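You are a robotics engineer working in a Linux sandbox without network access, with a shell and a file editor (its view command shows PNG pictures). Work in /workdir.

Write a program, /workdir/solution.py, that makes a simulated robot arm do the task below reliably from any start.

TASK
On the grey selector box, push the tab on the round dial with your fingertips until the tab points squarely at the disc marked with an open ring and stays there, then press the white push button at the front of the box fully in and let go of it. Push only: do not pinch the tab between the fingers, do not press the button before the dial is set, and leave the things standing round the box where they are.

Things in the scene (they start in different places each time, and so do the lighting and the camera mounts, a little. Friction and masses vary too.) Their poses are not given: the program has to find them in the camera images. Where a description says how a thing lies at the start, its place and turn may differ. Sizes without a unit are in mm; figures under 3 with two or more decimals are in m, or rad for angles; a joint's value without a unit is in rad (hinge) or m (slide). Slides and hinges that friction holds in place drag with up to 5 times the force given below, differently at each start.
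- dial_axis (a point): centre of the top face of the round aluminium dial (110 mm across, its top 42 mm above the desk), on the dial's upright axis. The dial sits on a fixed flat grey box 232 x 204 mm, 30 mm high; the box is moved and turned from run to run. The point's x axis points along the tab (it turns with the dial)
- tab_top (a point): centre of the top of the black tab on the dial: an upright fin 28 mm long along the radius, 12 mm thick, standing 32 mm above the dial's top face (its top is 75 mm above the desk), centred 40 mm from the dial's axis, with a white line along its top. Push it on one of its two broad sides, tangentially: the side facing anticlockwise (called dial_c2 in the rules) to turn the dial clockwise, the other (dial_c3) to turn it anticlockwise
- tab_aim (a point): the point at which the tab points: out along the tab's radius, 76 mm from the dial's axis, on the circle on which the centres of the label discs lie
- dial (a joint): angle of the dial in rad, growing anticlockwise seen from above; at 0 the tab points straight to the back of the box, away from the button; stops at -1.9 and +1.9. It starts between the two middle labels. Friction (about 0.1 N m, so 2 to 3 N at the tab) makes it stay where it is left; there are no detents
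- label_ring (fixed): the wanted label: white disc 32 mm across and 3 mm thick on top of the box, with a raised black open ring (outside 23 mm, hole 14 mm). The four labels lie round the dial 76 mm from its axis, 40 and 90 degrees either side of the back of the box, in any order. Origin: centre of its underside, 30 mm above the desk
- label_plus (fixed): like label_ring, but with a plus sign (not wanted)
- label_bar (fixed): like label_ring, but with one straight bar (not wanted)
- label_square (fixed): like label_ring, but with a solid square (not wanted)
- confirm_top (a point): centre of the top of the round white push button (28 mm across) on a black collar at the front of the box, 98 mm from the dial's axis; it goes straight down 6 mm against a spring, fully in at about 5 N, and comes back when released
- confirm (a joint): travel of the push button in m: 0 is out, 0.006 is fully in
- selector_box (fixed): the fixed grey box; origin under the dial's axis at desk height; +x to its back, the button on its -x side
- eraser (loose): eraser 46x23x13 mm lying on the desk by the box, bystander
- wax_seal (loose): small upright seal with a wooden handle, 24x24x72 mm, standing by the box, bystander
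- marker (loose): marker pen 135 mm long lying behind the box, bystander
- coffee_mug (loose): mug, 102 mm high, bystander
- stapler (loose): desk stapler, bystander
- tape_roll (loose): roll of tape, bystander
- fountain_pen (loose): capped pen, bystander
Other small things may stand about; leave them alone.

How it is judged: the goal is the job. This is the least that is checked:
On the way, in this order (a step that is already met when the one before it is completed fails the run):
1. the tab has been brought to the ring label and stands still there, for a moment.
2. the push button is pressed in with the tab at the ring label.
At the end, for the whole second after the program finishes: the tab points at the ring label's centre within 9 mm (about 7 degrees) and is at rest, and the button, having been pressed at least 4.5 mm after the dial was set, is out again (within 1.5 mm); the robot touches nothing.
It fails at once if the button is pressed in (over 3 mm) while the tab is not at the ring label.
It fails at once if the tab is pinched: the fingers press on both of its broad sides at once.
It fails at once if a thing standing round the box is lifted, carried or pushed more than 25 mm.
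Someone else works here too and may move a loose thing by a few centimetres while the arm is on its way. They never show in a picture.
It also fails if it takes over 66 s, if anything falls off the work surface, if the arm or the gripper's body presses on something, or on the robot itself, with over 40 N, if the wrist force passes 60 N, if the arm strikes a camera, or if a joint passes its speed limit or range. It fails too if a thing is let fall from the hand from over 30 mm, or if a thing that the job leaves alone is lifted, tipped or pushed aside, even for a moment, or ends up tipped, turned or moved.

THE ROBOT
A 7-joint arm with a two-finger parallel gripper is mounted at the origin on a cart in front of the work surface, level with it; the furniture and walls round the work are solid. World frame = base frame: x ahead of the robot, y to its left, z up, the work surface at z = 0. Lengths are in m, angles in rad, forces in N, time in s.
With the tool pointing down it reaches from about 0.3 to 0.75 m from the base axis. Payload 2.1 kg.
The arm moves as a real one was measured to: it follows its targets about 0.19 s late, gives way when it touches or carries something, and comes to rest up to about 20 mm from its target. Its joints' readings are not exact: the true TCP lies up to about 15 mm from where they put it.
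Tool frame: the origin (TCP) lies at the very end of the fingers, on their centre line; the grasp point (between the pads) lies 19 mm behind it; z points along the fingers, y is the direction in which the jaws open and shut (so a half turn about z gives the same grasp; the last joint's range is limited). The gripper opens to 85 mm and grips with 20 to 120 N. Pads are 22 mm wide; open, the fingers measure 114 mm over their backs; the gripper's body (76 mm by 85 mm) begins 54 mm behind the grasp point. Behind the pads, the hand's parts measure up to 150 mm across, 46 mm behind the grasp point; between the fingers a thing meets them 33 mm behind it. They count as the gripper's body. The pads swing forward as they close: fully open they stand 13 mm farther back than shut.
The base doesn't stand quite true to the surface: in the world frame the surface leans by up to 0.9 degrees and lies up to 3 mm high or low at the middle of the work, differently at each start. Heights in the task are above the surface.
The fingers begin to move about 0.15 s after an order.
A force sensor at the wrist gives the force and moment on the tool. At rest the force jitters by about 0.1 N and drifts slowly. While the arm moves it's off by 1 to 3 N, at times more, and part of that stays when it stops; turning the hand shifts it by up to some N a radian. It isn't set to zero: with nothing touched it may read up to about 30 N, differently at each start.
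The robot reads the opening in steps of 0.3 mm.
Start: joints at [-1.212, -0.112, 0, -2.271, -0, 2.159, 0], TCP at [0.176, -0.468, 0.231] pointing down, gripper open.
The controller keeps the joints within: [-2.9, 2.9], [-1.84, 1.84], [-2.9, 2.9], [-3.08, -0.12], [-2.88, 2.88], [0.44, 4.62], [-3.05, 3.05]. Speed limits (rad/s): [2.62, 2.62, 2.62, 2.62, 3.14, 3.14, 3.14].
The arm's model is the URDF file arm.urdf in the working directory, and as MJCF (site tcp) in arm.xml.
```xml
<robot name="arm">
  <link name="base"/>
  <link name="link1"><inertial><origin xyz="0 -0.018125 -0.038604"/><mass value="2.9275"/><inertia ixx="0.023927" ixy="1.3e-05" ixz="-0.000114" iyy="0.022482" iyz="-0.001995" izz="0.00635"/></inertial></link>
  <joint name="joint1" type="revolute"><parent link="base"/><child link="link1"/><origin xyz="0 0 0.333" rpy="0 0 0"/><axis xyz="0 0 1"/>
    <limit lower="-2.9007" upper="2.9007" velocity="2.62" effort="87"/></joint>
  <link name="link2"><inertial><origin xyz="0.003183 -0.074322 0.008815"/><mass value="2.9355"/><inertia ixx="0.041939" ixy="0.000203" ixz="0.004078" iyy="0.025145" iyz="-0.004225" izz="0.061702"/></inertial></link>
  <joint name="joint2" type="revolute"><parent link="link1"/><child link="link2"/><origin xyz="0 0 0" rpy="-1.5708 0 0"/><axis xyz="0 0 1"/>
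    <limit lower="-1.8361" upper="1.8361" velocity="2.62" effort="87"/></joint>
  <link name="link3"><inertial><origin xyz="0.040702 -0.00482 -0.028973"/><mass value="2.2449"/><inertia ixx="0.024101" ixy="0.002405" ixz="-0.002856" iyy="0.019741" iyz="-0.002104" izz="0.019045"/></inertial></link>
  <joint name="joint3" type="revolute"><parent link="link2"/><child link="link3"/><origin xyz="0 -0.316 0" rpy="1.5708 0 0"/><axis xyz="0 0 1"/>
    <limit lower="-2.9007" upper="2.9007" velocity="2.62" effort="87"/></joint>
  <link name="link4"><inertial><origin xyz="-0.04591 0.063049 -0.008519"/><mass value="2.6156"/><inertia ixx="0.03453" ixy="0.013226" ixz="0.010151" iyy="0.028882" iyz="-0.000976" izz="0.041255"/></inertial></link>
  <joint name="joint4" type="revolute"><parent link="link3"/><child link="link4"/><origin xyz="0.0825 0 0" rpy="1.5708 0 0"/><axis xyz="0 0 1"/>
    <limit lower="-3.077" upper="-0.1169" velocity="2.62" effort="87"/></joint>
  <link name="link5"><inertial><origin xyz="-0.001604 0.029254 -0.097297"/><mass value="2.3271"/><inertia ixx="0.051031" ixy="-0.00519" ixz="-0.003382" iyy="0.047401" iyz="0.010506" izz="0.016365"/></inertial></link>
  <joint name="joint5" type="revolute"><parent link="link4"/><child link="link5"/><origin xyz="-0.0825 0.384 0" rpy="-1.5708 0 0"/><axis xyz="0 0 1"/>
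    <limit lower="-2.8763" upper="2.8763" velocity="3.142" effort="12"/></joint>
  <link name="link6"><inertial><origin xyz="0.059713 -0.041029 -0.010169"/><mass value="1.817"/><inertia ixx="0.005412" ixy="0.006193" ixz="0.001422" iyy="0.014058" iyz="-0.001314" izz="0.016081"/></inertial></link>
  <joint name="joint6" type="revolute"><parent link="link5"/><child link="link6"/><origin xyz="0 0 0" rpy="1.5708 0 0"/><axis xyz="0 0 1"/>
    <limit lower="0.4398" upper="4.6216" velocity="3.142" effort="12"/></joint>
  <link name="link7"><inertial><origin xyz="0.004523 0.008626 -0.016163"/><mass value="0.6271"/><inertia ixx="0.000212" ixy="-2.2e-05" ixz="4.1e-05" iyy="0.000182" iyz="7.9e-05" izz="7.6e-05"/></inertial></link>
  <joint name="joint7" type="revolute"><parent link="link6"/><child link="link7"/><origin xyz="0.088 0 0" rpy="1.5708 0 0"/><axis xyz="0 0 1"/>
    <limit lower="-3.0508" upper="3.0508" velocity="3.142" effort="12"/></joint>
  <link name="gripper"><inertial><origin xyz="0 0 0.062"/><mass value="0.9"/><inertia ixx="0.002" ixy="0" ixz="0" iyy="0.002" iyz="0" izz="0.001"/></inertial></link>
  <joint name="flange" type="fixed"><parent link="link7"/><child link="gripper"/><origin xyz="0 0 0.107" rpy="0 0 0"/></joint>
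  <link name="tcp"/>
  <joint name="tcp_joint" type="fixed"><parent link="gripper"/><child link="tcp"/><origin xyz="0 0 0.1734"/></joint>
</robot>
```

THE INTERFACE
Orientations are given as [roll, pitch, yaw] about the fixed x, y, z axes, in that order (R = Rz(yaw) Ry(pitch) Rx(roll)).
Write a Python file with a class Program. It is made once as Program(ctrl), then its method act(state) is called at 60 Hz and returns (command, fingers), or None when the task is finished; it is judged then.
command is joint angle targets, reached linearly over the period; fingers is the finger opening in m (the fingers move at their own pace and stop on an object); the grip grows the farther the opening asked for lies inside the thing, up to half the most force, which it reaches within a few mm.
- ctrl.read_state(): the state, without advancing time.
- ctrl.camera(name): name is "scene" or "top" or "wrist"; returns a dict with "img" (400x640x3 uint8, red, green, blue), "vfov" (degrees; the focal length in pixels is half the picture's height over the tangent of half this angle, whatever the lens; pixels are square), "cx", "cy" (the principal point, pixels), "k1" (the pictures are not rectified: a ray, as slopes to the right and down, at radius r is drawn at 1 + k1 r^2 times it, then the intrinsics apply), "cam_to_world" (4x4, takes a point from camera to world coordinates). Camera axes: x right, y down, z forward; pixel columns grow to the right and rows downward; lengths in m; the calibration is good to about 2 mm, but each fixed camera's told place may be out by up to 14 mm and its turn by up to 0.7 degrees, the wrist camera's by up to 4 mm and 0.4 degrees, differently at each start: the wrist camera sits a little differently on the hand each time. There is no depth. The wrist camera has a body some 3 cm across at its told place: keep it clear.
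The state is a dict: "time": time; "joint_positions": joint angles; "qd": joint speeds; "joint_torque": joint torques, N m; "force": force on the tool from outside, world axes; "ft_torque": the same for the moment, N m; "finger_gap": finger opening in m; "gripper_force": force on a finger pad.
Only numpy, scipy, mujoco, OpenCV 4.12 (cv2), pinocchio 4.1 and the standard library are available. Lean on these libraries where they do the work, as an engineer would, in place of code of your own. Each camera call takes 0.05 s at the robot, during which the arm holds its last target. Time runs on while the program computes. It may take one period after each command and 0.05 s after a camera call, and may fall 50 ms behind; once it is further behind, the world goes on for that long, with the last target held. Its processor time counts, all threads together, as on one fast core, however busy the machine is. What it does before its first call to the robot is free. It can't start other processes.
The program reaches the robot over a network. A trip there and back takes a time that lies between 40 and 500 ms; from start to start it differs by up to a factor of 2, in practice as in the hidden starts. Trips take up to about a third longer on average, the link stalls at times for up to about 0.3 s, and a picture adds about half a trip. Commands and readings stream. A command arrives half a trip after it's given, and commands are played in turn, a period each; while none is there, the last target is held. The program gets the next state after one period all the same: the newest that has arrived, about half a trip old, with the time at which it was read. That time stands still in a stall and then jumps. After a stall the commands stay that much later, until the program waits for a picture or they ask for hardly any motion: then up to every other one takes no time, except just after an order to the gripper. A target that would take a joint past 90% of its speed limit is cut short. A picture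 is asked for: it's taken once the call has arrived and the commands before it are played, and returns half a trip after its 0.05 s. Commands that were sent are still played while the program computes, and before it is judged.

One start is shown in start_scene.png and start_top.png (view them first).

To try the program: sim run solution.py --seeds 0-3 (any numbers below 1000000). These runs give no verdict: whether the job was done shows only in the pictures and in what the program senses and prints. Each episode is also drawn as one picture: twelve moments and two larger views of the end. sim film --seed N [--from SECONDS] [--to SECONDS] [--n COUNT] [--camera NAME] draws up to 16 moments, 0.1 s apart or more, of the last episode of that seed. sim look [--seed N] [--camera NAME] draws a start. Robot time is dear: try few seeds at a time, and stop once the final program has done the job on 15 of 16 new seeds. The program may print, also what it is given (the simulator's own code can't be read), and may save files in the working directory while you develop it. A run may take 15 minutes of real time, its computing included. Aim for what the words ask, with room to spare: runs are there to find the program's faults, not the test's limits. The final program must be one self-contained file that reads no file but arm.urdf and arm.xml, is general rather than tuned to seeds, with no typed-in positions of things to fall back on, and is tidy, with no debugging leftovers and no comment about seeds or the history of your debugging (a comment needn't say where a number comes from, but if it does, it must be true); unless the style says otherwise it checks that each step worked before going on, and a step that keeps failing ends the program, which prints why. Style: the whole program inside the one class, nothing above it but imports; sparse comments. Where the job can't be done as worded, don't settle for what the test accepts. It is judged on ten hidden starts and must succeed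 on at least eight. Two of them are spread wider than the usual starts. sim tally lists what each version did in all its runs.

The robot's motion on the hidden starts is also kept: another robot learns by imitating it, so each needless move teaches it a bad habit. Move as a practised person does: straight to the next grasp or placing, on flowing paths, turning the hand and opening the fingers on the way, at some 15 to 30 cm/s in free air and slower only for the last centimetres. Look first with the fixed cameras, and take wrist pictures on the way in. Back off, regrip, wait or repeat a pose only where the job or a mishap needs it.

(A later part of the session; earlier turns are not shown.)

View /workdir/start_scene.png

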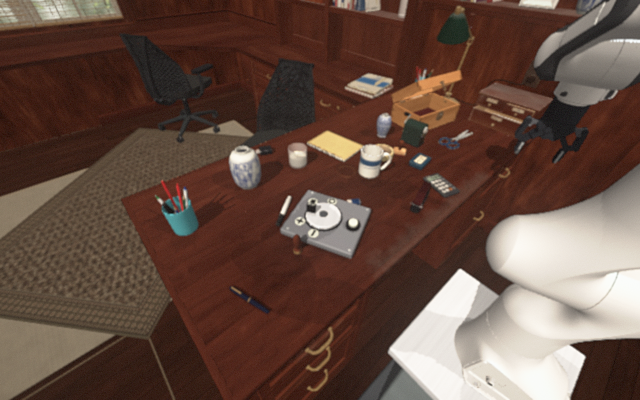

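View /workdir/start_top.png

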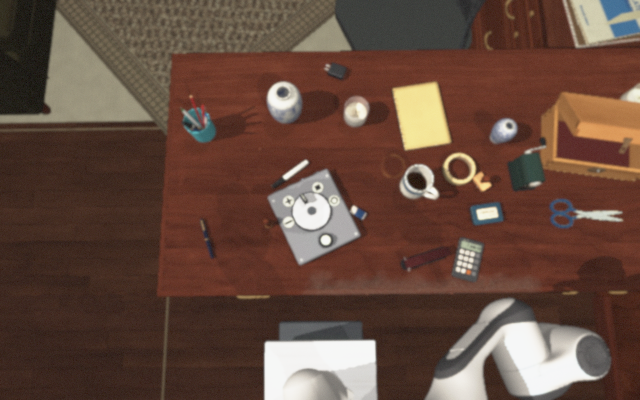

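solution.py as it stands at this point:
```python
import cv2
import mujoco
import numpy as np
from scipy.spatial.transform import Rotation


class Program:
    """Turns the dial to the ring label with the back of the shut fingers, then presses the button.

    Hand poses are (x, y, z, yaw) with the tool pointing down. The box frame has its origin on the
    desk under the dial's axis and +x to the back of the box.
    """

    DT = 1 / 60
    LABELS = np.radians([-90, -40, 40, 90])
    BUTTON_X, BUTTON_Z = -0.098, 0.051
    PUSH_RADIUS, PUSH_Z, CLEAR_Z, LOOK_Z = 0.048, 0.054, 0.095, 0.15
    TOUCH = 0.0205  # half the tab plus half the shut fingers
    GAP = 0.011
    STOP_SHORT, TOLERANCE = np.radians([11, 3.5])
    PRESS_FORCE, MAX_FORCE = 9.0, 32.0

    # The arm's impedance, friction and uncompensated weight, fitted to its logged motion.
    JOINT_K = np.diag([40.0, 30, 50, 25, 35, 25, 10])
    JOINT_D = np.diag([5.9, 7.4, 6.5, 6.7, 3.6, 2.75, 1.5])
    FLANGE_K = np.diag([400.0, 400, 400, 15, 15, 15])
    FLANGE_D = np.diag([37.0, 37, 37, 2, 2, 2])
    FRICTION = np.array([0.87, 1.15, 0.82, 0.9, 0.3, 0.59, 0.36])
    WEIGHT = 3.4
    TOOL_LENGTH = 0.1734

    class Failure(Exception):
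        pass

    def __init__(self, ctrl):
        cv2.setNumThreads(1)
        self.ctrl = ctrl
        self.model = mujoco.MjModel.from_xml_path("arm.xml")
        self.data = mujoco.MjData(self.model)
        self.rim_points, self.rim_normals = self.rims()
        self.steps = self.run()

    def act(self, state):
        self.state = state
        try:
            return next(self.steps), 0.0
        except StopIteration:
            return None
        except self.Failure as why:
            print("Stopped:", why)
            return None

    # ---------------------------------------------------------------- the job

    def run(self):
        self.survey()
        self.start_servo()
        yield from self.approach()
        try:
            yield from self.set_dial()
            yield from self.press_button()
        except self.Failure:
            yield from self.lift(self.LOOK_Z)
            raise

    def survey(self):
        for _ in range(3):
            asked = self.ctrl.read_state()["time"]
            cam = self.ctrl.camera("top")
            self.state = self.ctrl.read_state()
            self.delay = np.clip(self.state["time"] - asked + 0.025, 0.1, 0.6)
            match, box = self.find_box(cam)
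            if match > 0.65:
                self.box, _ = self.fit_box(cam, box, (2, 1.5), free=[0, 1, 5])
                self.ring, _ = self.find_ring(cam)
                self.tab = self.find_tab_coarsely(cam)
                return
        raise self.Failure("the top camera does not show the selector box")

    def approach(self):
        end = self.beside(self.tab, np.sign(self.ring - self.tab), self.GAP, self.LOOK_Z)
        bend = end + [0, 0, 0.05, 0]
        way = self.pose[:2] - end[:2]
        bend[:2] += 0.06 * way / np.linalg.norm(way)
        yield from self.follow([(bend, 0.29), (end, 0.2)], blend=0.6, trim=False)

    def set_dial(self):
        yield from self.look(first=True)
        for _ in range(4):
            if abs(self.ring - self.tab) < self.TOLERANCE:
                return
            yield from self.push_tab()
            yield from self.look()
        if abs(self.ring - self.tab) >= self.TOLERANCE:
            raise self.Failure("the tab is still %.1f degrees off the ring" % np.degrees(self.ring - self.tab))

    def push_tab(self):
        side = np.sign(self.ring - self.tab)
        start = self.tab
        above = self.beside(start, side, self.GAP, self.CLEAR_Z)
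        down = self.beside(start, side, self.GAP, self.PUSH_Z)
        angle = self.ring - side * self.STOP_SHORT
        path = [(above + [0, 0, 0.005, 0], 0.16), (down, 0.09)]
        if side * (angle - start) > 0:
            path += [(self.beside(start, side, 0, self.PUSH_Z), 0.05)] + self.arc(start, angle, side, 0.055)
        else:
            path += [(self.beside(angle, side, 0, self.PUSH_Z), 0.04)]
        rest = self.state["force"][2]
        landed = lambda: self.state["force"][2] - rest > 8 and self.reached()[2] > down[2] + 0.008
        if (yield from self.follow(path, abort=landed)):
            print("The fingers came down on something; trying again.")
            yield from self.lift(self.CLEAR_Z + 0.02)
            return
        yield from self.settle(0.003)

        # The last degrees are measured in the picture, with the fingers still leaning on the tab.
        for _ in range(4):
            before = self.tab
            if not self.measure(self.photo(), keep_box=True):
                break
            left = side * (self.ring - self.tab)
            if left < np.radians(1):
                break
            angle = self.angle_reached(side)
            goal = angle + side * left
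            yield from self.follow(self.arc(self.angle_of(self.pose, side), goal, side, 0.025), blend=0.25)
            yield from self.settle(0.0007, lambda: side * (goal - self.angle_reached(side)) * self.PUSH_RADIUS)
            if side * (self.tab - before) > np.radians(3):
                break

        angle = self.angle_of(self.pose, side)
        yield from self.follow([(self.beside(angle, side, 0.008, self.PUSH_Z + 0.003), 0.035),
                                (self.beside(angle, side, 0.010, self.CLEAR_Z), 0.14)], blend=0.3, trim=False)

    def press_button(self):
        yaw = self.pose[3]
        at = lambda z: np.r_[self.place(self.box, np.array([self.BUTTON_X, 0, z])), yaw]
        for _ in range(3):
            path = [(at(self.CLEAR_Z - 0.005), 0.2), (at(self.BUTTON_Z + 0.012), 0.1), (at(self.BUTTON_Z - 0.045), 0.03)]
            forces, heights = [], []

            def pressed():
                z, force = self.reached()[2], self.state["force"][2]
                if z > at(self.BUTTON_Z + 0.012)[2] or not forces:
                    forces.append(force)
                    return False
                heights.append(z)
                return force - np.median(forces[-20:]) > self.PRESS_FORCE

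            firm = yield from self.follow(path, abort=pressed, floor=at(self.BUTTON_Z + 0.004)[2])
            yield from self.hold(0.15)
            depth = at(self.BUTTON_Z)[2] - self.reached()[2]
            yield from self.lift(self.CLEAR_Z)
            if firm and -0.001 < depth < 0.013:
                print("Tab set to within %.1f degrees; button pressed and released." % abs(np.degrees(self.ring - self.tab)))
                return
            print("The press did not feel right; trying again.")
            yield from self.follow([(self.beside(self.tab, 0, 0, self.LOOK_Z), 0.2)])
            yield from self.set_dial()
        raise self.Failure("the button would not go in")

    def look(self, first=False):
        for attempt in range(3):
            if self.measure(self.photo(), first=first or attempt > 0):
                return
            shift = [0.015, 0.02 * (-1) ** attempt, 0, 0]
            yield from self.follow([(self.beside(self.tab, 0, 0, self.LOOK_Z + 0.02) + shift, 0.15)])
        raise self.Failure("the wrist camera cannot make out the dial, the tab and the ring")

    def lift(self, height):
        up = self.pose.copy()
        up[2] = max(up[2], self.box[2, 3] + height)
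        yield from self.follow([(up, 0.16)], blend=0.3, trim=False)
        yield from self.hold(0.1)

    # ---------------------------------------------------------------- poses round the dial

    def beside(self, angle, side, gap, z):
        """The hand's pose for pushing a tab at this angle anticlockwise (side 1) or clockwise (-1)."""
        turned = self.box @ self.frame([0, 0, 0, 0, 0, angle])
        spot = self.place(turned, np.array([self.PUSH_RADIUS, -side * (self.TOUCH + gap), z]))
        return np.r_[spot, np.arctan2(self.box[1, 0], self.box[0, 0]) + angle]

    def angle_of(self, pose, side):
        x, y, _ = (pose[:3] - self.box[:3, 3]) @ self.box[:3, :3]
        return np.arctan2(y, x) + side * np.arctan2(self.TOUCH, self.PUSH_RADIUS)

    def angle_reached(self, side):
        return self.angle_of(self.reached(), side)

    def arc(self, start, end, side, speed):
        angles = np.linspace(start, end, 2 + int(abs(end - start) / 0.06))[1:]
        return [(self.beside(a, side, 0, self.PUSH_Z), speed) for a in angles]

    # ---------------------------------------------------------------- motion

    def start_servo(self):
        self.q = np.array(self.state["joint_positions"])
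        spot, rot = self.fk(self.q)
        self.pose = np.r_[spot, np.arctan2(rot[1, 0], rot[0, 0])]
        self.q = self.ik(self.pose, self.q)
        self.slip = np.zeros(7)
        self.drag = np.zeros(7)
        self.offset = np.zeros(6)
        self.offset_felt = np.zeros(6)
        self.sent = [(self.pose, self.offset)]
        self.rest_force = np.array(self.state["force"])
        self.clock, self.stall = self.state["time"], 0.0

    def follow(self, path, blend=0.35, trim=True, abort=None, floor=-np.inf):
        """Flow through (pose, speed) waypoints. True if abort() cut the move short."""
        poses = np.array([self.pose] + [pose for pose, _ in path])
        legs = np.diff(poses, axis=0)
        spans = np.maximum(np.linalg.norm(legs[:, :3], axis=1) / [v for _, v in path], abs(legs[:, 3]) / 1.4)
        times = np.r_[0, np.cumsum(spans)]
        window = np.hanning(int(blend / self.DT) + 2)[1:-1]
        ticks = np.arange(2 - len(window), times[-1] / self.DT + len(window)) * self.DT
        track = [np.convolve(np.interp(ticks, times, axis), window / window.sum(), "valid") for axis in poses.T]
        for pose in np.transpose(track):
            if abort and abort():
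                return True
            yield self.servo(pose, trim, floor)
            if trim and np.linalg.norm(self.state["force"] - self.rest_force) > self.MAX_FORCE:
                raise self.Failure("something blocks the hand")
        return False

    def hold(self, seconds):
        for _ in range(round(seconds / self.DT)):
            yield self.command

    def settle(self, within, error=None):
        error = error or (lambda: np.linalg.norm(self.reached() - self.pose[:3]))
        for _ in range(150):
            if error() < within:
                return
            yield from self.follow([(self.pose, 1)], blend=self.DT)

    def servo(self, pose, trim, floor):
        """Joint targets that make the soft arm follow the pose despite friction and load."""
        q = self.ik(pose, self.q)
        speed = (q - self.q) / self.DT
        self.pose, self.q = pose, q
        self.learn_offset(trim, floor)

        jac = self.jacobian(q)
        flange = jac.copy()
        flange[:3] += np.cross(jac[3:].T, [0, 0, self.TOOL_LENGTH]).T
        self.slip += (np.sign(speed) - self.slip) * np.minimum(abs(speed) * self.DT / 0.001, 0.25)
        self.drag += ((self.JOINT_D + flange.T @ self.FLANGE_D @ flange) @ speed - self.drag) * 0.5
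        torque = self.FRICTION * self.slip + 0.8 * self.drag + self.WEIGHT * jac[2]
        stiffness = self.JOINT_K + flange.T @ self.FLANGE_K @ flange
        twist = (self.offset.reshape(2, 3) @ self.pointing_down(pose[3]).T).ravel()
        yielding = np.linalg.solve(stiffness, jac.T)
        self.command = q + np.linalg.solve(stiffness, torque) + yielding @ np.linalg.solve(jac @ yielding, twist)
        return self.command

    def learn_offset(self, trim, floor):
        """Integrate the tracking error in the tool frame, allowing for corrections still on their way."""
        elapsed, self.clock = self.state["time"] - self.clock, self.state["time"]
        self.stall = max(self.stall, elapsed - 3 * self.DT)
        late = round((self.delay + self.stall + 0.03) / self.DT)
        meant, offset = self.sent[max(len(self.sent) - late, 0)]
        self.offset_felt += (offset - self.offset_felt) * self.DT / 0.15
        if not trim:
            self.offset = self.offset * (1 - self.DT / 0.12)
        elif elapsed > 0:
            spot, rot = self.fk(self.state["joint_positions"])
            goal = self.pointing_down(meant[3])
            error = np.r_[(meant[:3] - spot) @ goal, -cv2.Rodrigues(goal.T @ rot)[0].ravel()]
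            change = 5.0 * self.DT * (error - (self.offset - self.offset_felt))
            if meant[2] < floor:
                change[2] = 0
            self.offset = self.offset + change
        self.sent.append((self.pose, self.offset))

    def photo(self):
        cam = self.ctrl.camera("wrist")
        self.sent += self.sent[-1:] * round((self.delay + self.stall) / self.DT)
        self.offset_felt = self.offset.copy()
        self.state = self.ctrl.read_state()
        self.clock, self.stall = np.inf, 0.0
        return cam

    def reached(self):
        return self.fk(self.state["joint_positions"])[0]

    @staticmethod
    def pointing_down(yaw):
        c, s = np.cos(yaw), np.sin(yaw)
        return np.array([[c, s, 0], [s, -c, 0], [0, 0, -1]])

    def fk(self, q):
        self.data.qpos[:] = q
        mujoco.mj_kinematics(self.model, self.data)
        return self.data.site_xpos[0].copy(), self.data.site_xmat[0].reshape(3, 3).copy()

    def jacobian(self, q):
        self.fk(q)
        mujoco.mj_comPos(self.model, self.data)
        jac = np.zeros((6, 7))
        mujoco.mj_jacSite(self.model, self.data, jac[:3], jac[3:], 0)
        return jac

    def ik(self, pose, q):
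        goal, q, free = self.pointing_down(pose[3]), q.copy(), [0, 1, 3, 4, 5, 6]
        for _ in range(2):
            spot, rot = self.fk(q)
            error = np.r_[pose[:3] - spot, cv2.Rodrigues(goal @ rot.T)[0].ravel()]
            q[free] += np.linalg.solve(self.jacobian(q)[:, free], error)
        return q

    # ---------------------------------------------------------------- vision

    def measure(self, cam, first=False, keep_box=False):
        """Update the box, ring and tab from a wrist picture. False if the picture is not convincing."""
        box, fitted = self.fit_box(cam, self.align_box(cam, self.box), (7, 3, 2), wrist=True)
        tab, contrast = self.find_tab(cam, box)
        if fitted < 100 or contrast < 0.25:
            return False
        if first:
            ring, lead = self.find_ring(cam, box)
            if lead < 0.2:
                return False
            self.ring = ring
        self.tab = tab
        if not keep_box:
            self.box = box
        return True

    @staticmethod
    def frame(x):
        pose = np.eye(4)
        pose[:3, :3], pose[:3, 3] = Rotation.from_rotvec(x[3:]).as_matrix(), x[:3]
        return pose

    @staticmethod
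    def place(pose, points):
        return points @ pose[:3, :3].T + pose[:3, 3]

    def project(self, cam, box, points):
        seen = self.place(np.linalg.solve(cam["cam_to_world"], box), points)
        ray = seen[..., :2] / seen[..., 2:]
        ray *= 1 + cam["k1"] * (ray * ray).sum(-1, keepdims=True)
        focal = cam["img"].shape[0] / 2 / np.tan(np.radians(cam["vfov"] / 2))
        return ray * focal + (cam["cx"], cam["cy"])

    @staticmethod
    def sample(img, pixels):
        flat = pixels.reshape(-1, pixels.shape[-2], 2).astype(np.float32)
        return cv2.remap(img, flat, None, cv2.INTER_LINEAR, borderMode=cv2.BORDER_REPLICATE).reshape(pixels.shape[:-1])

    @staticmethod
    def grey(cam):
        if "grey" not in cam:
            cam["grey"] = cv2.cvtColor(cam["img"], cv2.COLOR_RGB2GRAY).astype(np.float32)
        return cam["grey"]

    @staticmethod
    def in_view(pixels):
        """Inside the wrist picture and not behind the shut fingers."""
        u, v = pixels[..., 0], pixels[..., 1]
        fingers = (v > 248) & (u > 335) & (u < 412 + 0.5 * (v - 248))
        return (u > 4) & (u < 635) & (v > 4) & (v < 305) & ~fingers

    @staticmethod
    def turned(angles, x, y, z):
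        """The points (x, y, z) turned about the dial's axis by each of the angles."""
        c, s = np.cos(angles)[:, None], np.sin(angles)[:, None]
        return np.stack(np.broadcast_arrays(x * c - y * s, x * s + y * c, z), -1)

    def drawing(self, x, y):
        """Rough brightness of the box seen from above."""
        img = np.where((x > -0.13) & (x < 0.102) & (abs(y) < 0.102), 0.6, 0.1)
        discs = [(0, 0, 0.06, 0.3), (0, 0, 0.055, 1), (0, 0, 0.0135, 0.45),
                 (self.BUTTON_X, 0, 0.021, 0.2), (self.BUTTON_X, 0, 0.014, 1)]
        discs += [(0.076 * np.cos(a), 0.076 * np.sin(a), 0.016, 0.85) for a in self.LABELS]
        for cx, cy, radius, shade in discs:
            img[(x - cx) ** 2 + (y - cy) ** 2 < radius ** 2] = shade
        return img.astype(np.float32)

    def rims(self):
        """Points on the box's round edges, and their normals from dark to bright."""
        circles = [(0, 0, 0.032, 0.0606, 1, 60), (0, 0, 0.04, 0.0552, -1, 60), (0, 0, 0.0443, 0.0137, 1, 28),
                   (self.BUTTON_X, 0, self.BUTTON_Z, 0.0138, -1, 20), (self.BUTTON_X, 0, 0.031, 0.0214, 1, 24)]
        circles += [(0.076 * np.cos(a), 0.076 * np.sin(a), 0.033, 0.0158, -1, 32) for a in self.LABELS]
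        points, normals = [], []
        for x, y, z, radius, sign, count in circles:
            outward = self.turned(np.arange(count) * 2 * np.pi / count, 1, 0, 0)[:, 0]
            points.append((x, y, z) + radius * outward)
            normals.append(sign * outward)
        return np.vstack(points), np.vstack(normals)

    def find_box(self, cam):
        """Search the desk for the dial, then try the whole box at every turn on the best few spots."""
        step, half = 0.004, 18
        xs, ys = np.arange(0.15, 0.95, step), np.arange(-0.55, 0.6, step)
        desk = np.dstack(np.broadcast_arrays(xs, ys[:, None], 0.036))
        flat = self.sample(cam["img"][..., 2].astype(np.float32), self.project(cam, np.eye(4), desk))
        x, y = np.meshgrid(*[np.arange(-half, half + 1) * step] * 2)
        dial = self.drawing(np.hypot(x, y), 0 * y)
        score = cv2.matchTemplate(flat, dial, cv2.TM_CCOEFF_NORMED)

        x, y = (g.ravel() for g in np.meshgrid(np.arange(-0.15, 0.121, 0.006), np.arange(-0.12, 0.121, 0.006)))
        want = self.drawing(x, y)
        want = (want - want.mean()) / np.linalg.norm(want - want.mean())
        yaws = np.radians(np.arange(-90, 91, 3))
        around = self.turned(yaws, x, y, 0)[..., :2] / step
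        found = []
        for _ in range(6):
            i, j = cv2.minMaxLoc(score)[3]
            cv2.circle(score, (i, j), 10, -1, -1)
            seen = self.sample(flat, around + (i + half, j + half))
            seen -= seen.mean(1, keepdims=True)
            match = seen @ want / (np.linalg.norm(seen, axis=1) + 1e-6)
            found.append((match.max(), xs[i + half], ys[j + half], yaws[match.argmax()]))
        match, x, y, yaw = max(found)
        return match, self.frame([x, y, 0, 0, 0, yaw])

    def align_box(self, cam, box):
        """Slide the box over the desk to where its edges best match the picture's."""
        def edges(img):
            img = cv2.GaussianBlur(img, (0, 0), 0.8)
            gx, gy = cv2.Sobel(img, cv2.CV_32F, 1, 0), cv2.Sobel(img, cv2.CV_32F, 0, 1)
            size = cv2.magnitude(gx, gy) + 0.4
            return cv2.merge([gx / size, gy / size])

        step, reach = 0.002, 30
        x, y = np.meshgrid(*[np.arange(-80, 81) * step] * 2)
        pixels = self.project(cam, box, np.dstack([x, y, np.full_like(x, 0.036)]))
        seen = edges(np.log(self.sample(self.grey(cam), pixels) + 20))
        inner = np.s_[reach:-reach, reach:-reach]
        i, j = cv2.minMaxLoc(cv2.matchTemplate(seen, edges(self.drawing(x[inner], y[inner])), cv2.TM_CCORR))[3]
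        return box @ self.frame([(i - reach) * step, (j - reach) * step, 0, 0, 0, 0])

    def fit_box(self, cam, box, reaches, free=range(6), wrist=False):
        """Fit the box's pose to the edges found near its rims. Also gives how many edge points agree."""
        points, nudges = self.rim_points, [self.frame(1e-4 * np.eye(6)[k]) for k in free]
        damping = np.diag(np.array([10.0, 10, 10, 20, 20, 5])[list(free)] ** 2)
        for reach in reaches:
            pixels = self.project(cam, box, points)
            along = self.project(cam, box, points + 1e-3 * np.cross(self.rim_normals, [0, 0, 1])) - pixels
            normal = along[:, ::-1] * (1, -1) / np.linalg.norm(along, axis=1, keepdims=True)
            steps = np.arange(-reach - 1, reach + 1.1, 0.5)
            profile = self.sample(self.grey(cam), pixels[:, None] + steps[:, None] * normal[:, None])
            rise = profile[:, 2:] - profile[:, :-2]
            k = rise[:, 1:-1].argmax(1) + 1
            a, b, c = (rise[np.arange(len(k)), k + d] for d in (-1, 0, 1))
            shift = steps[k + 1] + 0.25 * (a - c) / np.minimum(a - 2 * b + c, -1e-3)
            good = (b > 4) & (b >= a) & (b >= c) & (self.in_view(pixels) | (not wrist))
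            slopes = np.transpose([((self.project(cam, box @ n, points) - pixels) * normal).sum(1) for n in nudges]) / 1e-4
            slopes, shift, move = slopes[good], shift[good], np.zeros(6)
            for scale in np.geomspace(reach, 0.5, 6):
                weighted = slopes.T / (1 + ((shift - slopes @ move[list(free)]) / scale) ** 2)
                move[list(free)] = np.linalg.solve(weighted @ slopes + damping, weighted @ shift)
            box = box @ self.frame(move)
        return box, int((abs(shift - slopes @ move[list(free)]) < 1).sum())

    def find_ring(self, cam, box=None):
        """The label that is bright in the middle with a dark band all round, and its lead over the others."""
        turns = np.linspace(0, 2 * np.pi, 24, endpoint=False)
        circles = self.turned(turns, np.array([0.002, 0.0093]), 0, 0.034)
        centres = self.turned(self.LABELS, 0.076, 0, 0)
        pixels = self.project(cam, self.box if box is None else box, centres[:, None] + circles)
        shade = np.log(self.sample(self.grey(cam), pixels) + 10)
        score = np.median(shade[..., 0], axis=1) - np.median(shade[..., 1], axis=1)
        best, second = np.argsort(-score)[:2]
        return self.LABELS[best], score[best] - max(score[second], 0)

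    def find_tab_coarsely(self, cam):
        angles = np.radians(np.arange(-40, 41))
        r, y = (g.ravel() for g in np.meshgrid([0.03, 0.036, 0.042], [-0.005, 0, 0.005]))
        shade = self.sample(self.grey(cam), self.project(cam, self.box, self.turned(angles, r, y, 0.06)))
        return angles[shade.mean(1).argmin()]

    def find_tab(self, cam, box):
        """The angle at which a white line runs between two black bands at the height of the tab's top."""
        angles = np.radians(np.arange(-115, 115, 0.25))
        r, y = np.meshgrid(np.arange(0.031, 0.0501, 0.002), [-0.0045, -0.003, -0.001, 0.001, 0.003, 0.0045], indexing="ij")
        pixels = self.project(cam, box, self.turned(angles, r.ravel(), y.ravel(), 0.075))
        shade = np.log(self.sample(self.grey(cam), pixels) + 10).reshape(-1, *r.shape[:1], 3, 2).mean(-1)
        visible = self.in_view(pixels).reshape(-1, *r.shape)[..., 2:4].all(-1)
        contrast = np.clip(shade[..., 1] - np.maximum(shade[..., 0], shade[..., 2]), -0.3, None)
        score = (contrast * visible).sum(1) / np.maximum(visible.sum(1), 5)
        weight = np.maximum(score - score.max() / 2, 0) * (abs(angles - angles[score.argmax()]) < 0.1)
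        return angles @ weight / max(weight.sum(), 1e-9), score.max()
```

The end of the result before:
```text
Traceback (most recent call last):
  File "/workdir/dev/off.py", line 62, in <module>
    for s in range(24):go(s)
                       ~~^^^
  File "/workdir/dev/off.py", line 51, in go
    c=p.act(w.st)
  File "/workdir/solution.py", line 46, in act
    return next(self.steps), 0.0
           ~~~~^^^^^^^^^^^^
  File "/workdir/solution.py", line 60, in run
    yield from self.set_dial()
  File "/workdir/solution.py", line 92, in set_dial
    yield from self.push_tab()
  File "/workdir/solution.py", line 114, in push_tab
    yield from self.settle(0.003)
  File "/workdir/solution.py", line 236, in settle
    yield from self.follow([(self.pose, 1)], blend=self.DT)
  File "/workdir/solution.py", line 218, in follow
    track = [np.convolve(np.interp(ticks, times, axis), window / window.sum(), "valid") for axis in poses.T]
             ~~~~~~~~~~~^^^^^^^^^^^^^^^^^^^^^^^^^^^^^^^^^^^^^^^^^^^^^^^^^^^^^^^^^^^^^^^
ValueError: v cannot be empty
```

```bash
cd /workdir; python3 - <<'E'
s=open('solution.py').read()
s=s.replace('''            yield from self.follow([(self.pose, 1)], blend=self.DT)
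''','''            yield self.servo(self.pose)
''')
s=s.replace('''            if trim and np.linalg.norm(self.state["force"] - self.rest_force) > self.MAX_FORCE:
                raise self.Failure("something blocks the hand")
''','')
s=s.replace('''    def servo(self, pose, trim, floor):
        """Joint targets that make the soft arm follow the pose despite friction and load."""
''','''    def servo(self, pose, trim=True, floor=-np.inf):
        """Joint targets that make the soft arm follow the pose despite friction and load."""
        if trim and np.linalg.norm(self.state["force"] - self.rest_force) > self.MAX_FORCE:
            raise self.Failure("something blocks the hand")
''')
open('solution.py','w').write(s)
E
OMP_NUM_THREADS=1 python3 dev/off.py | grep -v '^Tab set'; python3 dev/off.py 1
```

```text
The press did not feel right; trying again.
The press did not feel right; trying again.
The press did not feel right; trying again.
Stopped: the button would not go in
0 fr 0.11 half 8 T 29.1 err -0.4 press 7.4 peak 17.3 ['4.4s:-27.4', '6.8s:-11.0', '10.7s:-0.4', '16.3s:-0.4', '22.5s:-0.4', '28.2s:-0.4']
The press did not feel right; trying again.
The press did not feel right; trying again.
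The press did not feel right; trying again.
Stopped: the button would not go in
1 fr 0.48 half 5 T 26.3 err 1.8 press 7.1 peak 16.0 ['4.2s:-97.5', '7.8s:-12.3', '9.8s:1.8', '15.1s:1.8', '20.3s:1.8', '25.4s:1.8']
The press did not feel right; trying again.
The press did not feel right; trying again.
The press did not feel right; trying again.
Stopped: the button would not go in
2 fr 0.14 half 7 T 28.4 err 3.1 press 7.4 peak 18.0 ['4.0s:-86.0', '8.7s:-7.1', '10.6s:3.1', '16.4s:3.1', '22.2s:3.1', '27.5s:3.1']
The press did not feel right; trying again.
The press did not feel right; trying again.
The press did not feel right; trying again.
Stopped: the button would not go in
3 fr 0.33 half 5 T 29.4 err -0.7 press 7.3 peak 17.1 ['3.8s:23.7', '8.5s:10.8', '11.2s:-0.7', '16.7s:-0.7', '23.1s:-0.7', '28.5s:-0.7']
The press did not feel right; trying again.
The press did not feel right; trying again.
The press did not feel right; trying again.
Stopped: the button would not go in
4 fr 0.13 half 5 T 27.4 err 1.8 press 7.2 peak 14.1 ['4.4s:44.3', '7.1s:8.3', '9.3s:1.8', '15.0s:1.8', '21.1s:1.8', '26.5s:1.8']
The press did not feel right; trying again.
The press did not feel right; trying again.
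The press did not feel right; trying again.
Stopped: the button would not go in
5 fr 0.21 half 5 T 26.9 err -2.2 press 7.1 peak 15.9 ['4.4s:22.1', '8.1s:8.4', '9.9s:-2.2', '15.2s:-2.2', '20.5s:-2.2', '26.0s:-2.2']
The press did not feel right; trying again.
The press did not feel right; trying again.
The press did not feel right; trying again.
Stopped: the button would not go in
6 fr 0.25 half 6 T 27.2 err 0.9 press 6.8 peak 13.5 ['4.2s:109.5', '7.7s:12.0', '9.8s:0.9', '15.5s:0.9', '21.2s:0.9', '26.3s:0.9']
The press did not feel right; trying again.
The press did not feel right; trying again.
The press did not feel right; trying again.
Stopped: the button would not go in
7 fr 0.19 half 8 T 29.8 err -1.8 press 7.0 peak 14.4 ['4.9s:32.0', '8.6s:15.3', '10.9s:-1.8', '17.0s:-1.8', '23.0s:-1.8', '28.9s:-1.8']
The press did not feel right; trying again.
The press did not feel right; trying again.
The press did not feel right; trying again.
Stopped: the button would not go in
8 fr 0.42 half 5 T 26.3 err 0.6 press 7.1 peak 16.2 ['4.6s:104.8', '8.0s:10.8', '9.9s:0.6', '15.2s:0.6', '20.2s:0.6', '25.4s:0.6']
9 fr 0.41 half 8 T 14.0 err -1.7 press 7.0 peak 12.0 ['4.3s:-81.3', '7.5s:-11.9', '9.9s:-1.7']
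The press did not feel right; trying again.
The press did not feel right; trying again.
The press did not feel right; trying again.
Stopped: the button would not go in
10 fr 0.16 half 3 T 27.1 err -0.9 press 6.4 peak 14.3 ['4.0s:90.5', '7.2s:12.5', '9.1s:-0.9', '15.1s:-0.9', '20.6s:-0.9', '26.2s:-0.9']
The press did not feel right; trying again.
The press did not feel right; trying again.
The press did not feel right; trying again.
Stopped: the button would not go in
11 fr 0.11 half 8 T 28.1 err -1.3 press 7.5 peak 18.8 ['4.3s:25.9', '7.7s:6.9', '9.7s:-1.3', '15.8s:-1.3', '21.5s:-1.3', '27.1s:-1.3']
Stopped: something blocks the hand
12 fr 0.17 half 4 T 11.8 err 2.7 press -0.3 peak 32.5 ['4.2s:34.0', '8.8s:23.6']
The press did not feel right; trying again.
The press did not feel right; trying again.
The press did not feel right; trying again.
Stopped: the button would not go in
13 fr 0.20 half 8 T 34.2 err -0.2 press 7.3 peak 14.4 ['5.0s:-107.0', '11.0s:-8.4', '15.7s:-0.2', '22.0s:-0.2', '27.9s:-0.2', '33.3s:-0.2']
The press did not feel right; trying again.
The press did not feel right; trying again.
The press did not feel right; trying again.
Stopped: the button would not go in
14 fr 0.44 half 6 T 30.1 err -2.2 press 6.7 peak 13.4 ['4.2s:95.7', '9.9s:10.9', '12.9s:-2.2', '18.5s:-2.2', '24.1s:-2.2', '29.1s:-2.2']
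The press did not feel right; trying again.
The press did not feel right; trying again.
The press did not feel right; trying again.
Stopped: the button would not go in
15 fr 0.12 half 3 T 26.1 err 1.4 press 6.5 peak 14.2 ['4.1s:-87.1', '7.0s:-13.7', '8.8s:1.4', '14.3s:1.4', '19.7s:1.4', '25.1s:1.4']
The press did not feel right; trying again.
16 fr 0.24 half 3 T 27.9 err 1.7 press 7.6 peak 17.4 ['4.0s:44.9', '7.9s:15.7', '9.8s:-4.0', '12.8s:-4.0', '15.9s:-4.0', '17.8s:0.6', '18.8s:1.7', '23.6s:1.7']
The press did not feel right; trying again.
The press did not feel right; trying again.
The press did not feel right; trying again.
Stopped: the button would not go in
17 fr 0.25 half 5 T 27.9 err -0.4 press 7.1 peak 15.6 ['3.9s:28.6', '7.1s:14.3', '9.0s:-0.4', '15.4s:-0.4', '21.0s:-0.4', '27.0s:-0.4']
The press did not feel right; trying again.
The press did not feel right; trying again.
The press did not feel right; trying again.
Stopped: the button would not go in
18 fr 0.13 half 6 T 26.2 err 1.1 press 7.3 peak 15.0 ['4.2s:-21.2', '7.1s:-12.6', '9.1s:1.1', '14.3s:1.1', '19.8s:1.1', '25.3s:1.1']
The press did not feel right; trying again.
The press did not feel right; trying again.
The press did not feel right; trying again.
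Stopped: the button would not go in
19 fr 0.12 half 7 T 28.4 err -3.2 press 6.9 peak 15.8 ['4.7s:82.4', '8.3s:14.0', '11.1s:-3.2', '16.5s:-3.2', '21.8s:-3.2', '27.5s:-3.2']
The press did not feel right; trying again.
The press did not feel right; trying again.
The press did not feel right; trying again.
Stopped: the button would not go in
20 fr 0.31 half 3 T 27.5 err -1.6 press 7.4 peak 15.6 ['3.9s:36.4', '7.3s:11.8', '10.4s:-1.6', '15.5s:-1.6', '21.1s:-1.6', '26.6s:-1.6']
The press did not feel right; trying again.
The press did not feel right; trying again.
The press did not feel right; trying again.
Stopped: the button would not go in
21 fr 0.14 half 8 T 29.8 err 1.7 press 6.9 peak 16.8 ['4.5s:-34.8', '8.1s:-13.9', '10.3s:1.7', '16.8s:1.7', '22.6s:1.7', '28.9s:1.7']
The press did not feel right; trying again.
The press did not feel right; trying again.
The press did not feel right; trying again.
Stopped: the button would not go in
22 fr 0.36 half 8 T 31.4 err -2.7 press 7.2 peak 16.4 ['4.2s:88.4', '10.2s:12.6', '14.7s:-2.7', '19.9s:-2.7', '25.2s:-2.7', '30.4s:-2.7']
The press did not feel right; trying again.
The press did not feel right; trying again.
The press did not feel right; trying again.
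Stopped: the button would not go in
23 fr 0.15 half 8 T 28.4 err 0.9 press 7.3 peak 14.7 ['4.4s:-33.8', '7.8s:-14.9', '10.0s:0.9', '16.0s:0.9', '21.7s:0.9', '27.4s:0.9']
The press did not feel right; trying again.
The press did not feel right; trying again.
The press did not feel right; trying again.
Stopped: the button would not go in
1 fr 0.48 half 5 T 26.3 err 1.8 press 7.1 peak 16.0 ['4.2s:-97.5', '7.8s:-12.3', '9.8s:1.8', '15.1s:1.8', '20.3s:1.8', '25.4s:1.8']
[  3.  488.6  47.  205.  -97.5  -0.3   0.    0.    0. ] 292
[  3.1 503.6  71.6 203.6 -97.5  -0.3   0.    0.    0. ] 287
[  3.2 518.4  95.9 202.  -97.5  -0.3   0.    0.    0. ] 282
[  3.3 532.7 118.9 199.1 -97.5  -0.3   0.    0.    0. ] 265
[  3.4 544.8 138.8 193.1 -97.5  -0.3   0.    0.    0. ] 223
[  3.5 554.6 154.6 183.3 -97.5  -0.3   0.    0.    0. ] 205
[  3.6 562.9 167.  170.6 -97.5  -0.3   0.    0.    0. ] 189
[  3.7 569.4 176.6 157.9 -97.5  -0.3   0.    0.    0. ] 156
[  3.8 573.8 183.  148.3 -97.5  -0.3   0.    0.    0. ] 98
[  3.9 576.1 185.8 143.7 -97.5  -0.3   0.    0.    0. ] 32
[  4.  577.2 186.3 143.7 -97.5  -0.3   0.    0.    0. ] 16
[  4.1 578.4 186.6 144.9 -97.5  -0.3   0.    0.    0. ] 15
[  4.2 579.  186.8 145.5 -97.5  -0.3   0.    0.    0. ] 6
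[  4.3 579.2 186.9 145.7 -97.5  -0.3   0.    0.    0. ] 1
[  4.4 579.2 186.9 145.7 -97.5  -0.3   0.    0.    0. ] 0
[  4.5 579.2 186.8 145.7 -97.5  -0.3   0.    0.    0. ] 3
[  4.6 580.  185.7 144.4 -97.5  -0.3   0.    0.    0. ] 40
[  4.7 582.7 183.1 136.8 -97.5  -0.3   0.    0.    0. ] 116
[  4.8 585.7 179.8 122.4 -97.5  -0.3   0.    0.    0. ] 171
[  4.9 587.6 177.1 104.7 -97.5  -0.3   0.    0.    0. ] 179
[  5.  587.2 175.6  87.8 -97.5  -0.3   0.    0.    0. ] 161
[  5.1 585.1 174.9  73.8 -97.5  -0.3   0.    0.    0. ] 128
[  5.2 583.5 174.4  63.2 -97.5  -0.3   0.    0.    0. ] 93
[  5.3 583.2 174.6  55.8 -97.5  -0.3   0.    0.    0. ] 62
[  5.4 583.4 176.   51.3 -97.5  -0.3   0.    0.    0. ] 38
[  5.5 585.4 179.9  50.6 -97.5  -0.3   0.    0.    0. ] 53
[  5.6 587.9 183.9  51.7 -97.5  -0.3   0.    0.    0. ] 43
[  5.7 590.1 186.8  53.3 -97.5  -0.3   0.    0.    0. ] 38
[  5.8 591.1 187.8  54.4 -97.5  -0.3  -2.   -4.   -0. ] 11
[  5.9 591.5 186.6  54.6 -97.5  -0.3  -3.8  -5.3   0.6] 14
[  6.  592.3 185.3  54.8 -97.5  -0.3  -5.3  -6.6   0.9] 16
[  6.1 593.6 184.3  54.9 -97.1  -0.3  -5.5  -7.3   0.7] 19
[  6.2 596.5 184.8  55.  -94.6  -0.3  -5.1  -7.7   0.7] 39
[  6.3 601.1 187.4  54.9 -89.6  -0.3  -4.1  -8.4   0.5] 62
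[  6.4 606.7 192.1  54.8 -82.4  -0.3  -3.1  -8.7   0.4] 81
[  6.5 612.3 198.7  54.7 -73.9  -0.3  -2.   -8.9   0.1] 90
[  6.6 617.1 206.6  54.6 -64.8  -0.3  -1.1  -9.   -0.1] 93
[  6.7 620.5 215.3  54.6 -55.4  -0.3  -0.4  -9.   -0.2] 92
[  6.8 622.4 224.   54.6 -46.3  -0.3   0.5  -8.9  -0.3] 88
[  6.9 622.9 232.4  54.5 -37.7  -0.3   1.6  -8.8  -0.6] 81
[  7.  622.5 240.1  54.5 -29.8  -0.3   3.   -8.4  -1.1] 74
[  7.1 621.2 247.   54.6 -22.6  -0.3   4.2  -7.8  -1.5] 67
[  7.2 619.2 252.7  54.6 -16.4  -0.3   2.3  -8.9   0.2] 53
[  7.3 617.9 255.7  54.5 -13.   -0.3   2.6  -8.9   0.2] 19
[  7.4 617.6 256.3  54.5 -12.4  -0.3   4.4  -7.8  -1.1] 2
[  7.5 617.6 256.4  54.5 -12.3  -0.3   4.3  -7.9  -0.7] 1
[  7.6 617.5 256.5  54.5 -12.2  -0.3   4.3  -7.9  -0.7] 1
[  7.7 617.5 256.6  54.5 -12.2  -0.3   4.5  -7.7  -0.8] 1
[  7.8 617.5 256.6  54.5 -12.1  -0.3   4.8  -7.5  -1.1] 0
[  7.9 617.5 256.7  54.5 -12.1  -0.3   4.9  -7.4  -1.3] 0
[  8.  617.5 256.7  54.5 -12.1  -0.3   5.5  -6.9  -1.9] 0
[  8.1 617.4 257.   54.6 -11.8  -0.3   7.8  -5.2  -3.6] 8
[  8.2 616.9 258.4  54.6 -10.2  -0.3   6.5  -6.1  -0.8] 18
[  8.3 616.1 260.2  54.6  -8.2  -0.3   5.7  -6.8  -1.1] 20
[  8.4 615.2 262.2  54.6  -5.9  -0.3   6.4  -6.2  -1.6] 24
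[  8.5 613.8 264.5  54.6  -3.2  -0.3   6.8  -5.8  -1.9] 28
[  8.6 612.1 266.5  54.6  -0.4  -0.3   6.8  -5.5  -2.1] 24
[  8.7 610.9 267.7  54.7   1.4  -0.3   7.   -5.2  -2.2] 11
[  8.8 610.6 268.   54.7   1.8  -0.3   6.4  -4.5  -1.8] 0
[  8.9 610.6 268.   54.7   1.8  -0.3   3.5  -2.1  -0.8] 0
[  9.  610.5 267.8  54.9   1.8  -0.3   0.    0.    0. ] 9
[  9.1 611.4 266.6  56.2   1.8  -0.3   0.    0.    0. ] 33
[  9.2 614.3 264.2  59.5   1.8  -0.3   0.    0.    0. ] 61
[  9.3 617.6 261.9  66.4   1.8  -0.3   0.    0.    0. ] 98
[  9.4 619.7 260.5  78.8   1.8  -0.3   0.    0.    0. ] 142
[  9.5 621.1 260.4  92.6   1.8  -0.3   0.    0.    0. ] 125
[  9.6 621.5 260.6 101.    1.8  -0.3   0.    0.    0. ] 53
[  9.7 621.4 260.6 102.6   1.8  -0.3   0.    0.    0. ] 5
[  9.8 621.  260.4 102.5   1.8  -0.3   0.    0.    0. ] 3
[  9.9 620.8 260.4 102.4   1.8  -0.3   0.    0.    0. ] 1
[ 10.  620.5 260.2 102.1   1.8  -0.3   0.    0.    0. ] 13
[ 10.1 617.7 259.9  98.9   1.8  -0.3   0.    0.    0. ] 66
[ 10.2 608.2 261.6  92.7   1.8  -0.3   0.    0.    0. ] 153
[ 10.3 590.2 266.   87.1   1.8  -0.3   0.    0.    0. ] 216
[ 10.4 568.4 272.1  84.6   1.8  -0.3   0.    0.    0. ] 231
[ 10.5 548.5 277.4  85.1   1.8  -0.3   0.    0.    0. ] 179
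[ 10.6 534.5 279.9  87.3   1.8  -0.3   0.    0.    0. ] 130
[ 10.7 521.1 281.2  88.8   1.8  -0.3   0.    0.    0. ] 144
[ 10.8 505.7 283.5  89.2   1.8  -0.3   0.    0.    0. ] 159
[ 10.9 492.1 286.4  88.9   1.8  -0.3   0.    0.    0. ] 115
[ 11.  485.8 288.5  85.7   1.8  -0.3   0.    0.    0. ] 61
[ 11.1 484.9 288.7  78.4   1.8  -0.3   0.    0.    0. ] 90
[ 11.2 484.8 288.6  68.2   1.8  -0.3   0.    0.    0. ] 105
[ 11.3 484.3 288.2  58.8   1.8  -0.3   0.    0.    0. ] 83
[ 11.4 483.9 288.   52.2   1.8  -0.3   0.    0.    0. ] 56
[ 11.5 484.1 288.   48.    1.8   1.4  -0.2  -0.1   2.1] 32
[ 11.6 484.6 288.2  46.    1.8   3.2  -0.3  -0.1   3.1] 14
[ 11.7 485.1 288.4  45.4   1.8   2.9  -0.2  -0.1   2.9] 7
[ 11.8 485.6 288.5  44.9   1.8   0.8  -0.   -0.    1.7] 11
[ 11.9 485.9 288.5  43.1   1.8   1.6  -0.    0.    2.1] 22
[ 12.  486.4 288.5  40.6   1.8   2.5  -0.1  -0.    2.7] 26
[ 12.1 487.1 288.6  38.2   1.8   4.2  -0.4  -0.1   3.7] 24
[ 12.2 487.9 288.8  36.2   1.8   5.8  -0.7  -0.2   4.7] 20
[ 12.3 489.1 289.3  35.2   1.8   6.   -0.5  -0.2   4.7] 16
[ 12.4 490.3 289.7  33.5   1.8   6.1  -0.2  -0.1   5.2] 25
[ 12.5 491.2 290.   31.1   1.8   6.4  -0.2  -0.1   6.4] 25
[ 12.6 492.2 290.4  29.3   1.8   6.9  -1.1  -0.6  14.6] 16
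[ 12.7 493.4 291.   29.7   1.8   6.6  -0.5  -0.2  11.5] 8
[ 12.8 494.  291.3  29.3   1.8   7.1  -0.7  -0.4  16. ] 8
[ 12.9 495.7 290.5  28.5   1.8   4.6   3.1  -1.3   4.1] 46
[ 13.  499.  286.7  23.6   1.8   6.4   5.1  -2.1   6.6] 78
[ 13.1 504.  282.2  20.3   1.8   4.2   7.6  -2.8   3.4] 75
[ 13.2 505.4 279.8  20.1   1.8   0.1   7.5  -4.4   1.1] 10
[ 13.3 504.5 279.2  23.8   1.8  -0.7   7.2  -3.6  -3.6] 63
[ 13.4 503.5 278.6  33.4   1.8  -1.    8.3  -4.5  -6.5] 118
[ 13.5 501.2 278.8  47.5   1.8  -0.8   4.1  -2.4  -4.6] 164
[ 13.6 497.1 282.1  66.3   1.8  -0.3   0.    0.    0. ] 215
[ 13.7 493.6 286.5  86.7   1.8  -0.3   0.    0.    0. ] 197
[ 13.8 492.  289.  101.4   1.8  -0.3   0.    0.    0. ] 109
[ 13.9 491.8 289.3 106.4   1.8  -0.3   0.    0.    0. ] 13
[ 14.  490.8 288.7 105.4   1.8  -0.3   0.    0.    0. ] 27
[ 14.1 489.3 287.9 102.4   1.8  -0.3   0.    0.    0. ] 43
[ 14.2 492.  286.3  99.    1.8  -0.3   0.    0.    0. ] 72
[ 14.3 504.3 283.5 100.2   1.8  -0.3   0.    0.    0. ] 168
[ 14.4 523.4 279.8 106.7   1.8  -0.3   0.    0.    0. ] 224
[ 14.5 544.2 276.1 116.4   1.8  -0.3   0.    0.    0. ] 235
[ 14.6 564.4 273.3 127.7   1.8  -0.3   0.    0.    0. ] 232
[ 14.7 583.3 271.6 139.4   1.8  -0.3   0.    0.    0. ] 209
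[ 14.8 596.9 270.7 148.3   1.8  -0.3   0.    0.    0. ] 122
[ 14.9 601.6 271.1 151.9   1.8  -0.3   0.    0.    0. ] 24
[ 15.  600.6 272.9 151.9   1.8  -0.3   0.    0.    0. ] 28
[ 15.1 599.3 274.7 151.3   1.8  -0.3   0.    0.    0. ] 18
[ 15.2 598.7 275.5 150.8   1.8  -0.3   0.    0.    0. ] 5
[ 15.3 598.7 275.5 150.6   1.8  -0.3   0.    0.    0. ] 1
[ 15.4 597.  275.6 149.4   1.8  -0.3   0.    0.    0. ] 45
[ 15.5 589.  277.  144.1   1.8  -0.3   0.    0.    0. ] 139
[ 15.6 572.4 279.7 134.9   1.8  -0.3   0.    0.    0. ] 220
[ 15.7 551.6 283.1 124.3   1.8  -0.3   0.    0.    0. ] 242
[ 15.8 530.3 286.  113.8   1.8  -0.3   0.    0.    0. ] 235
[ 15.9 509.9 288.  103.8   1.8  -0.3   0.    0.    0. ] 221
[ 16.  491.9 289.1  94.3   1.8  -0.3   0.    0.    0. ] 186
[ 16.1 480.4 289.7  85.3   1.8  -0.3   0.    0.    0. ] 119
[ 16.2 477.2 289.2  77.2   1.8  -0.3   0.    0.    0. ] 80
[ 16.3 478.2 289.   68.9   1.8  -0.3   0.    0.    0. ] 87
[ 16.4 479.  287.9  60.8   1.8  -0.3   0.    0.    0. ] 74
[ 16.5 479.7 286.8  55.1   1.8  -0.3   0.    0.    0. ] 47
[ 16.6 480.8 286.3  51.7   1.8  -0.3   0.    0.    0. ] 30
[ 16.7 481.9 286.4  49.8   1.8   0.3  -0.6  -0.2   1.4] 16
[ 16.8 483.  286.8  49.2   1.8   0.8  -0.7  -0.3   1.6] 13
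[ 16.9 484.2 287.4  48.6   1.8   1.3  -0.8  -0.4   1.9] 16
[ 17.  485.5 288.1  47.4   1.8   1.8  -0.6  -0.3   2.2] 22
[ 17.1 487.1 288.9  45.5   1.8   1.8  -0.2  -0.1   1.9] 29
[ 17.2 488.8 289.5  42.8   1.8   1.8  -0.2  -0.1   2.2] 34
[ 17.3 490.2 290.1  39.8   1.8   2.9  -0.2  -0.1   2.9] 32
[ 17.4 491.3 290.5  37.2   1.8   4.3  -0.2  -0.1   3.7] 26
[ 17.5 492.1 290.7  35.2   1.8   5.3  -0.2  -0.1   4.3] 20
[ 17.6 492.6 290.9  33.4   1.8   6.1  -0.1  -0.    5.1] 18
[ 17.7 492.9 290.9  31.8   1.8   6.3  -0.1  -0.    5.9] 15
[ 17.8 493.1 291.   30.3   1.8   6.4  -0.   -0.    6.7] 14
[ 17.9 493.5 291.1  29.4   1.8   6.9  -0.2  -0.1   9.8] 8
[ 18.  494.  291.4  29.5   1.8   6.8  -0.5  -0.2  13.6] 4
[ 18.1 495.2 291.   29.2   1.8   5.2   3.1  -1.4   4.2] 44
[ 18.2 498.3 287.2  25.5   1.8   6.    5.7  -2.1   4.8] 77
[ 18.3 500.7 283.1  22.9   1.8   4.2  11.3  -4.9   3.5] 48
[ 18.4 503.7 279.6  24.3   1.8  -0.1   6.9  -3.5  -0.2] 37
[ 18.5 503.5 278.8  29.1   1.8  -0.8   8.3  -4.4  -4.5] 69
[ 18.6 502.7 278.4  38.8   1.8  -0.6   3.2  -1.3  -2.7] 117
[ 18.7 499.3 279.4  53.3   1.8  -0.3   0.    0.    0. ] 172
[ 18.8 495.  283.7  72.5   1.8  -0.3   0.    0.    0. ] 212
[ 18.9 492.2 287.3  91.5   1.8  -0.3   0.    0.    0. ] 174
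[ 19.  491.4 288.9 103.4   1.8  -0.3   0.    0.    0. ] 78
[ 19.1 491.2 288.9 106.    1.8  -0.3   0.    0.    0. ] 6
[ 19.2 489.7 288.1 104.    1.8  -0.3   0.    0.    0. ] 43
[ 19.3 488.2 286.4  98.    1.8  -0.3   0.    0.    0. ] 74
[ 19.4 494.5 284.2  93.4   1.8  -0.3   0.    0.    0. ] 116
[ 19.5 510.8 281.4  96.    1.8  -0.3   0.    0.    0. ] 204
[ 19.6 531.9 278.4 105.8   1.8  -0.3   0.    0.    0. ] 249
[ 19.7 552.4 276.  119.3   1.8  -0.3   0.    0.    0. ] 240
[ 19.8 569.7 274.7 132.6   1.8  -0.3   0.    0.    0. ] 201
[ 19.9 582.5 274.7 142.7   1.8  -0.3   0.    0.    0. ] 128
[ 20.  587.7 275.2 146.6   1.8  -0.3   0.    0.    0. ] 20
[ 20.1 586.2 276.7 145.1   1.8  -0.3   0.    0.    0. ] 38
[ 20.2 584.3 278.9 142.9   1.8  -0.3   0.    0.    0. ] 31
[ 20.3 583.3 279.8 141.3   1.8  -0.3   0.    0.    0. ] 14
[ 20.4 583.1 279.9 140.7   1.8  -0.3   0.    0.    0. ] 2
[ 20.5 583.  279.8 140.6   1.8  -0.3   0.    0.    0. ] 7
[ 20.6 580.5 278.9 139.2   1.8  -0.3   0.    0.    0. ] 49
[ 20.7 571.9 278.2 134.9   1.8  -0.3   0.    0.    0. ] 134
[ 20.8 556.1 279.  127.6   1.8  -0.3   0.    0.    0. ] 195
[ 20.9 537.4 281.3 119.    1.8  -0.3   0.    0.    0. ] 212
[ 21.  518.5 284.1 109.9   1.8  -0.3   0.    0.    0. ] 210
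[ 21.1 500.3 286.6 100.6   1.8  -0.3   0.    0.    0. ] 201
[ 21.2 484.9 288.7  91.3   1.8  -0.3   0.    0.    0. ] 160
[ 21.3 476.8 289.8  82.5   1.8  -0.3   0.    0.    0. ] 94
[ 21.4 476.4 289.8  74.3   1.8  -0.3   0.    0.    0. ] 87
[ 21.5 477.7 288.7  65.1   1.8  -0.3   0.    0.    0. ] 92
[ 21.6 478.6 287.1  57.4   1.8  -0.3   0.    0.    0. ] 67
[ 21.7 480.  286.2  52.7   1.8  -0.3   0.    0.    0. ] 40
[ 21.8 481.6 286.   50.2   1.8   0.   -0.6  -0.1   1.2] 23
[ 21.9 482.9 286.5  49.3   1.8   0.6  -0.6  -0.3   1.5] 15
[ 22.  484.1 287.2  49.    1.8   0.9  -0.7  -0.4   1.7] 14
[ 22.1 485.4 288.   48.3   1.8   1.1  -0.5  -0.3   1.8] 19
[ 22.2 486.8 288.8  46.6   1.8   1.   -0.2  -0.1   1.6] 26
[ 22.3 488.3 289.4  44.1   1.8   1.3  -0.2  -0.1   2. ] 32
[ 22.4 489.6 290.   41.2   1.8   2.3  -0.2  -0.1   2.6] 31
[ 22.5 490.7 290.4  38.6   1.8   3.5  -0.2  -0.1   3.3] 27
[ 22.6 491.6 290.8  36.4   1.8   4.6  -0.2  -0.1   4. ] 22
[ 22.7 492.3 291.   34.6   1.8   5.6  -0.1  -0.    4.5] 19
[ 22.8 492.6 291.   32.8   1.8   6.1  -0.1   0.    5.4] 17
[ 22.9 492.9 290.9  31.2   1.8   6.3  -0.1   0.    6.2] 15
[ 23.  493.2 290.8  29.8   1.8   6.5  -0.3  -0.1  10.8] 14
[ 23.1 493.8 291.   29.5   1.8   6.8  -0.1  -0.    8.9] 8
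[ 23.2 495.9 290.   29.1   1.8   4.7   2.8  -1.1   4. ] 50
[ 23.3 499.8 285.7  25.4   1.8   6.2   4.7  -1.5   5.6] 69
[ 23.4 502.9 282.   22.2   1.8   4.2   9.7  -4.3   3.5] 69
[ 23.5 505.4 278.8  22.    1.8   0.6   6.6  -3.8   1.4] 15
[ 23.6 504.6 278.3  24.3   1.8  -0.6   5.9  -2.9  -2.2] 47
[ 23.7 503.2 277.6  32.6   1.8  -0.9   7.4  -3.9  -5.3] 107
[ 23.8 501.1 277.8  45.8   1.8  -0.8   3.9  -2.2  -4.4] 155
[ 23.9 497.1 281.   63.4   1.8  -0.3   0.    0.    0. ] 206
[ 24.  493.3 285.8  83.5   1.8  -0.3   0.    0.    0. ] 201
[ 24.1 491.4 288.6  99.2   1.8  -0.3   0.    0.    0. ] 125
[ 24.2 491.2 289.1 105.8   1.8  -0.3   0.    0.    0. ] 27
[ 24.3 490.5 288.8 105.4   1.8  -0.3   0.    0.    0. ] 24
[ 24.4 488.6 287.7 101.3   1.8  -0.3   0.    0.    0. ] 64
[ 24.5 489.8 285.3  95.    1.8  -0.3   0.    0.    0. ] 79
[ 24.6 501.7 282.8  93.8   1.8  -0.3   0.    0.    0. ] 163
[ 24.7 521.2 279.8 100.4   1.8  -0.3   0.    0.    0. ] 235
[ 24.8 542.6 276.9 112.5   1.8  -0.3   0.    0.    0. ] 249
[ 24.9 561.6 275.1 126.2   1.8  -0.3   0.    0.    0. ] 222
[ 25.  576.9 274.6 138.3   1.8  -0.3   0.    0.    0. ] 170
[ 25.1 586.2 274.9 145.5   1.8  -0.3   0.    0.    0. ] 74
[ 25.2 587.3 275.8 146.1   1.8  -0.3   0.    0.    0. ] 27
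[ 25.3 585.1 277.9 143.9   1.8  -0.3   0.    0.    0. ] 37
[ 25.4 583.7 279.5 141.9   1.8  -0.3   0.    0.    0. ] 22
[ 25.5 583.2 279.9 140.9   1.8  -0.3   0.    0.    0. ] 7
[ 25.6 583.2 279.9 140.7   1.8  -0.3   0.    0.    0. ] 1
[ 25.7 584.  279.2 141.8   1.8  -0.3   0.    0.    0. ] 30
[ 25.8 586.8 277.9 145.2   1.8  -0.3   0.    0.    0. ] 52
[ 25.9 589.9 276.6 148.6   1.8  -0.3   0.    0.    0. ] 41
[ 26.  591.8 275.9 150.4   1.8  -0.3   0.    0.    0. ] 17
[ 26.1 592.4 275.8 150.7   1.8  -0.3   0.    0.    0. ] 4
[ 26.2 592.6 275.9 150.3   1.8  -0.3   0.    0.    0. ] 6
[ 26.3 592.7 275.9 149.7   1.8  -0.3   0.    0.    0. ] 5
```

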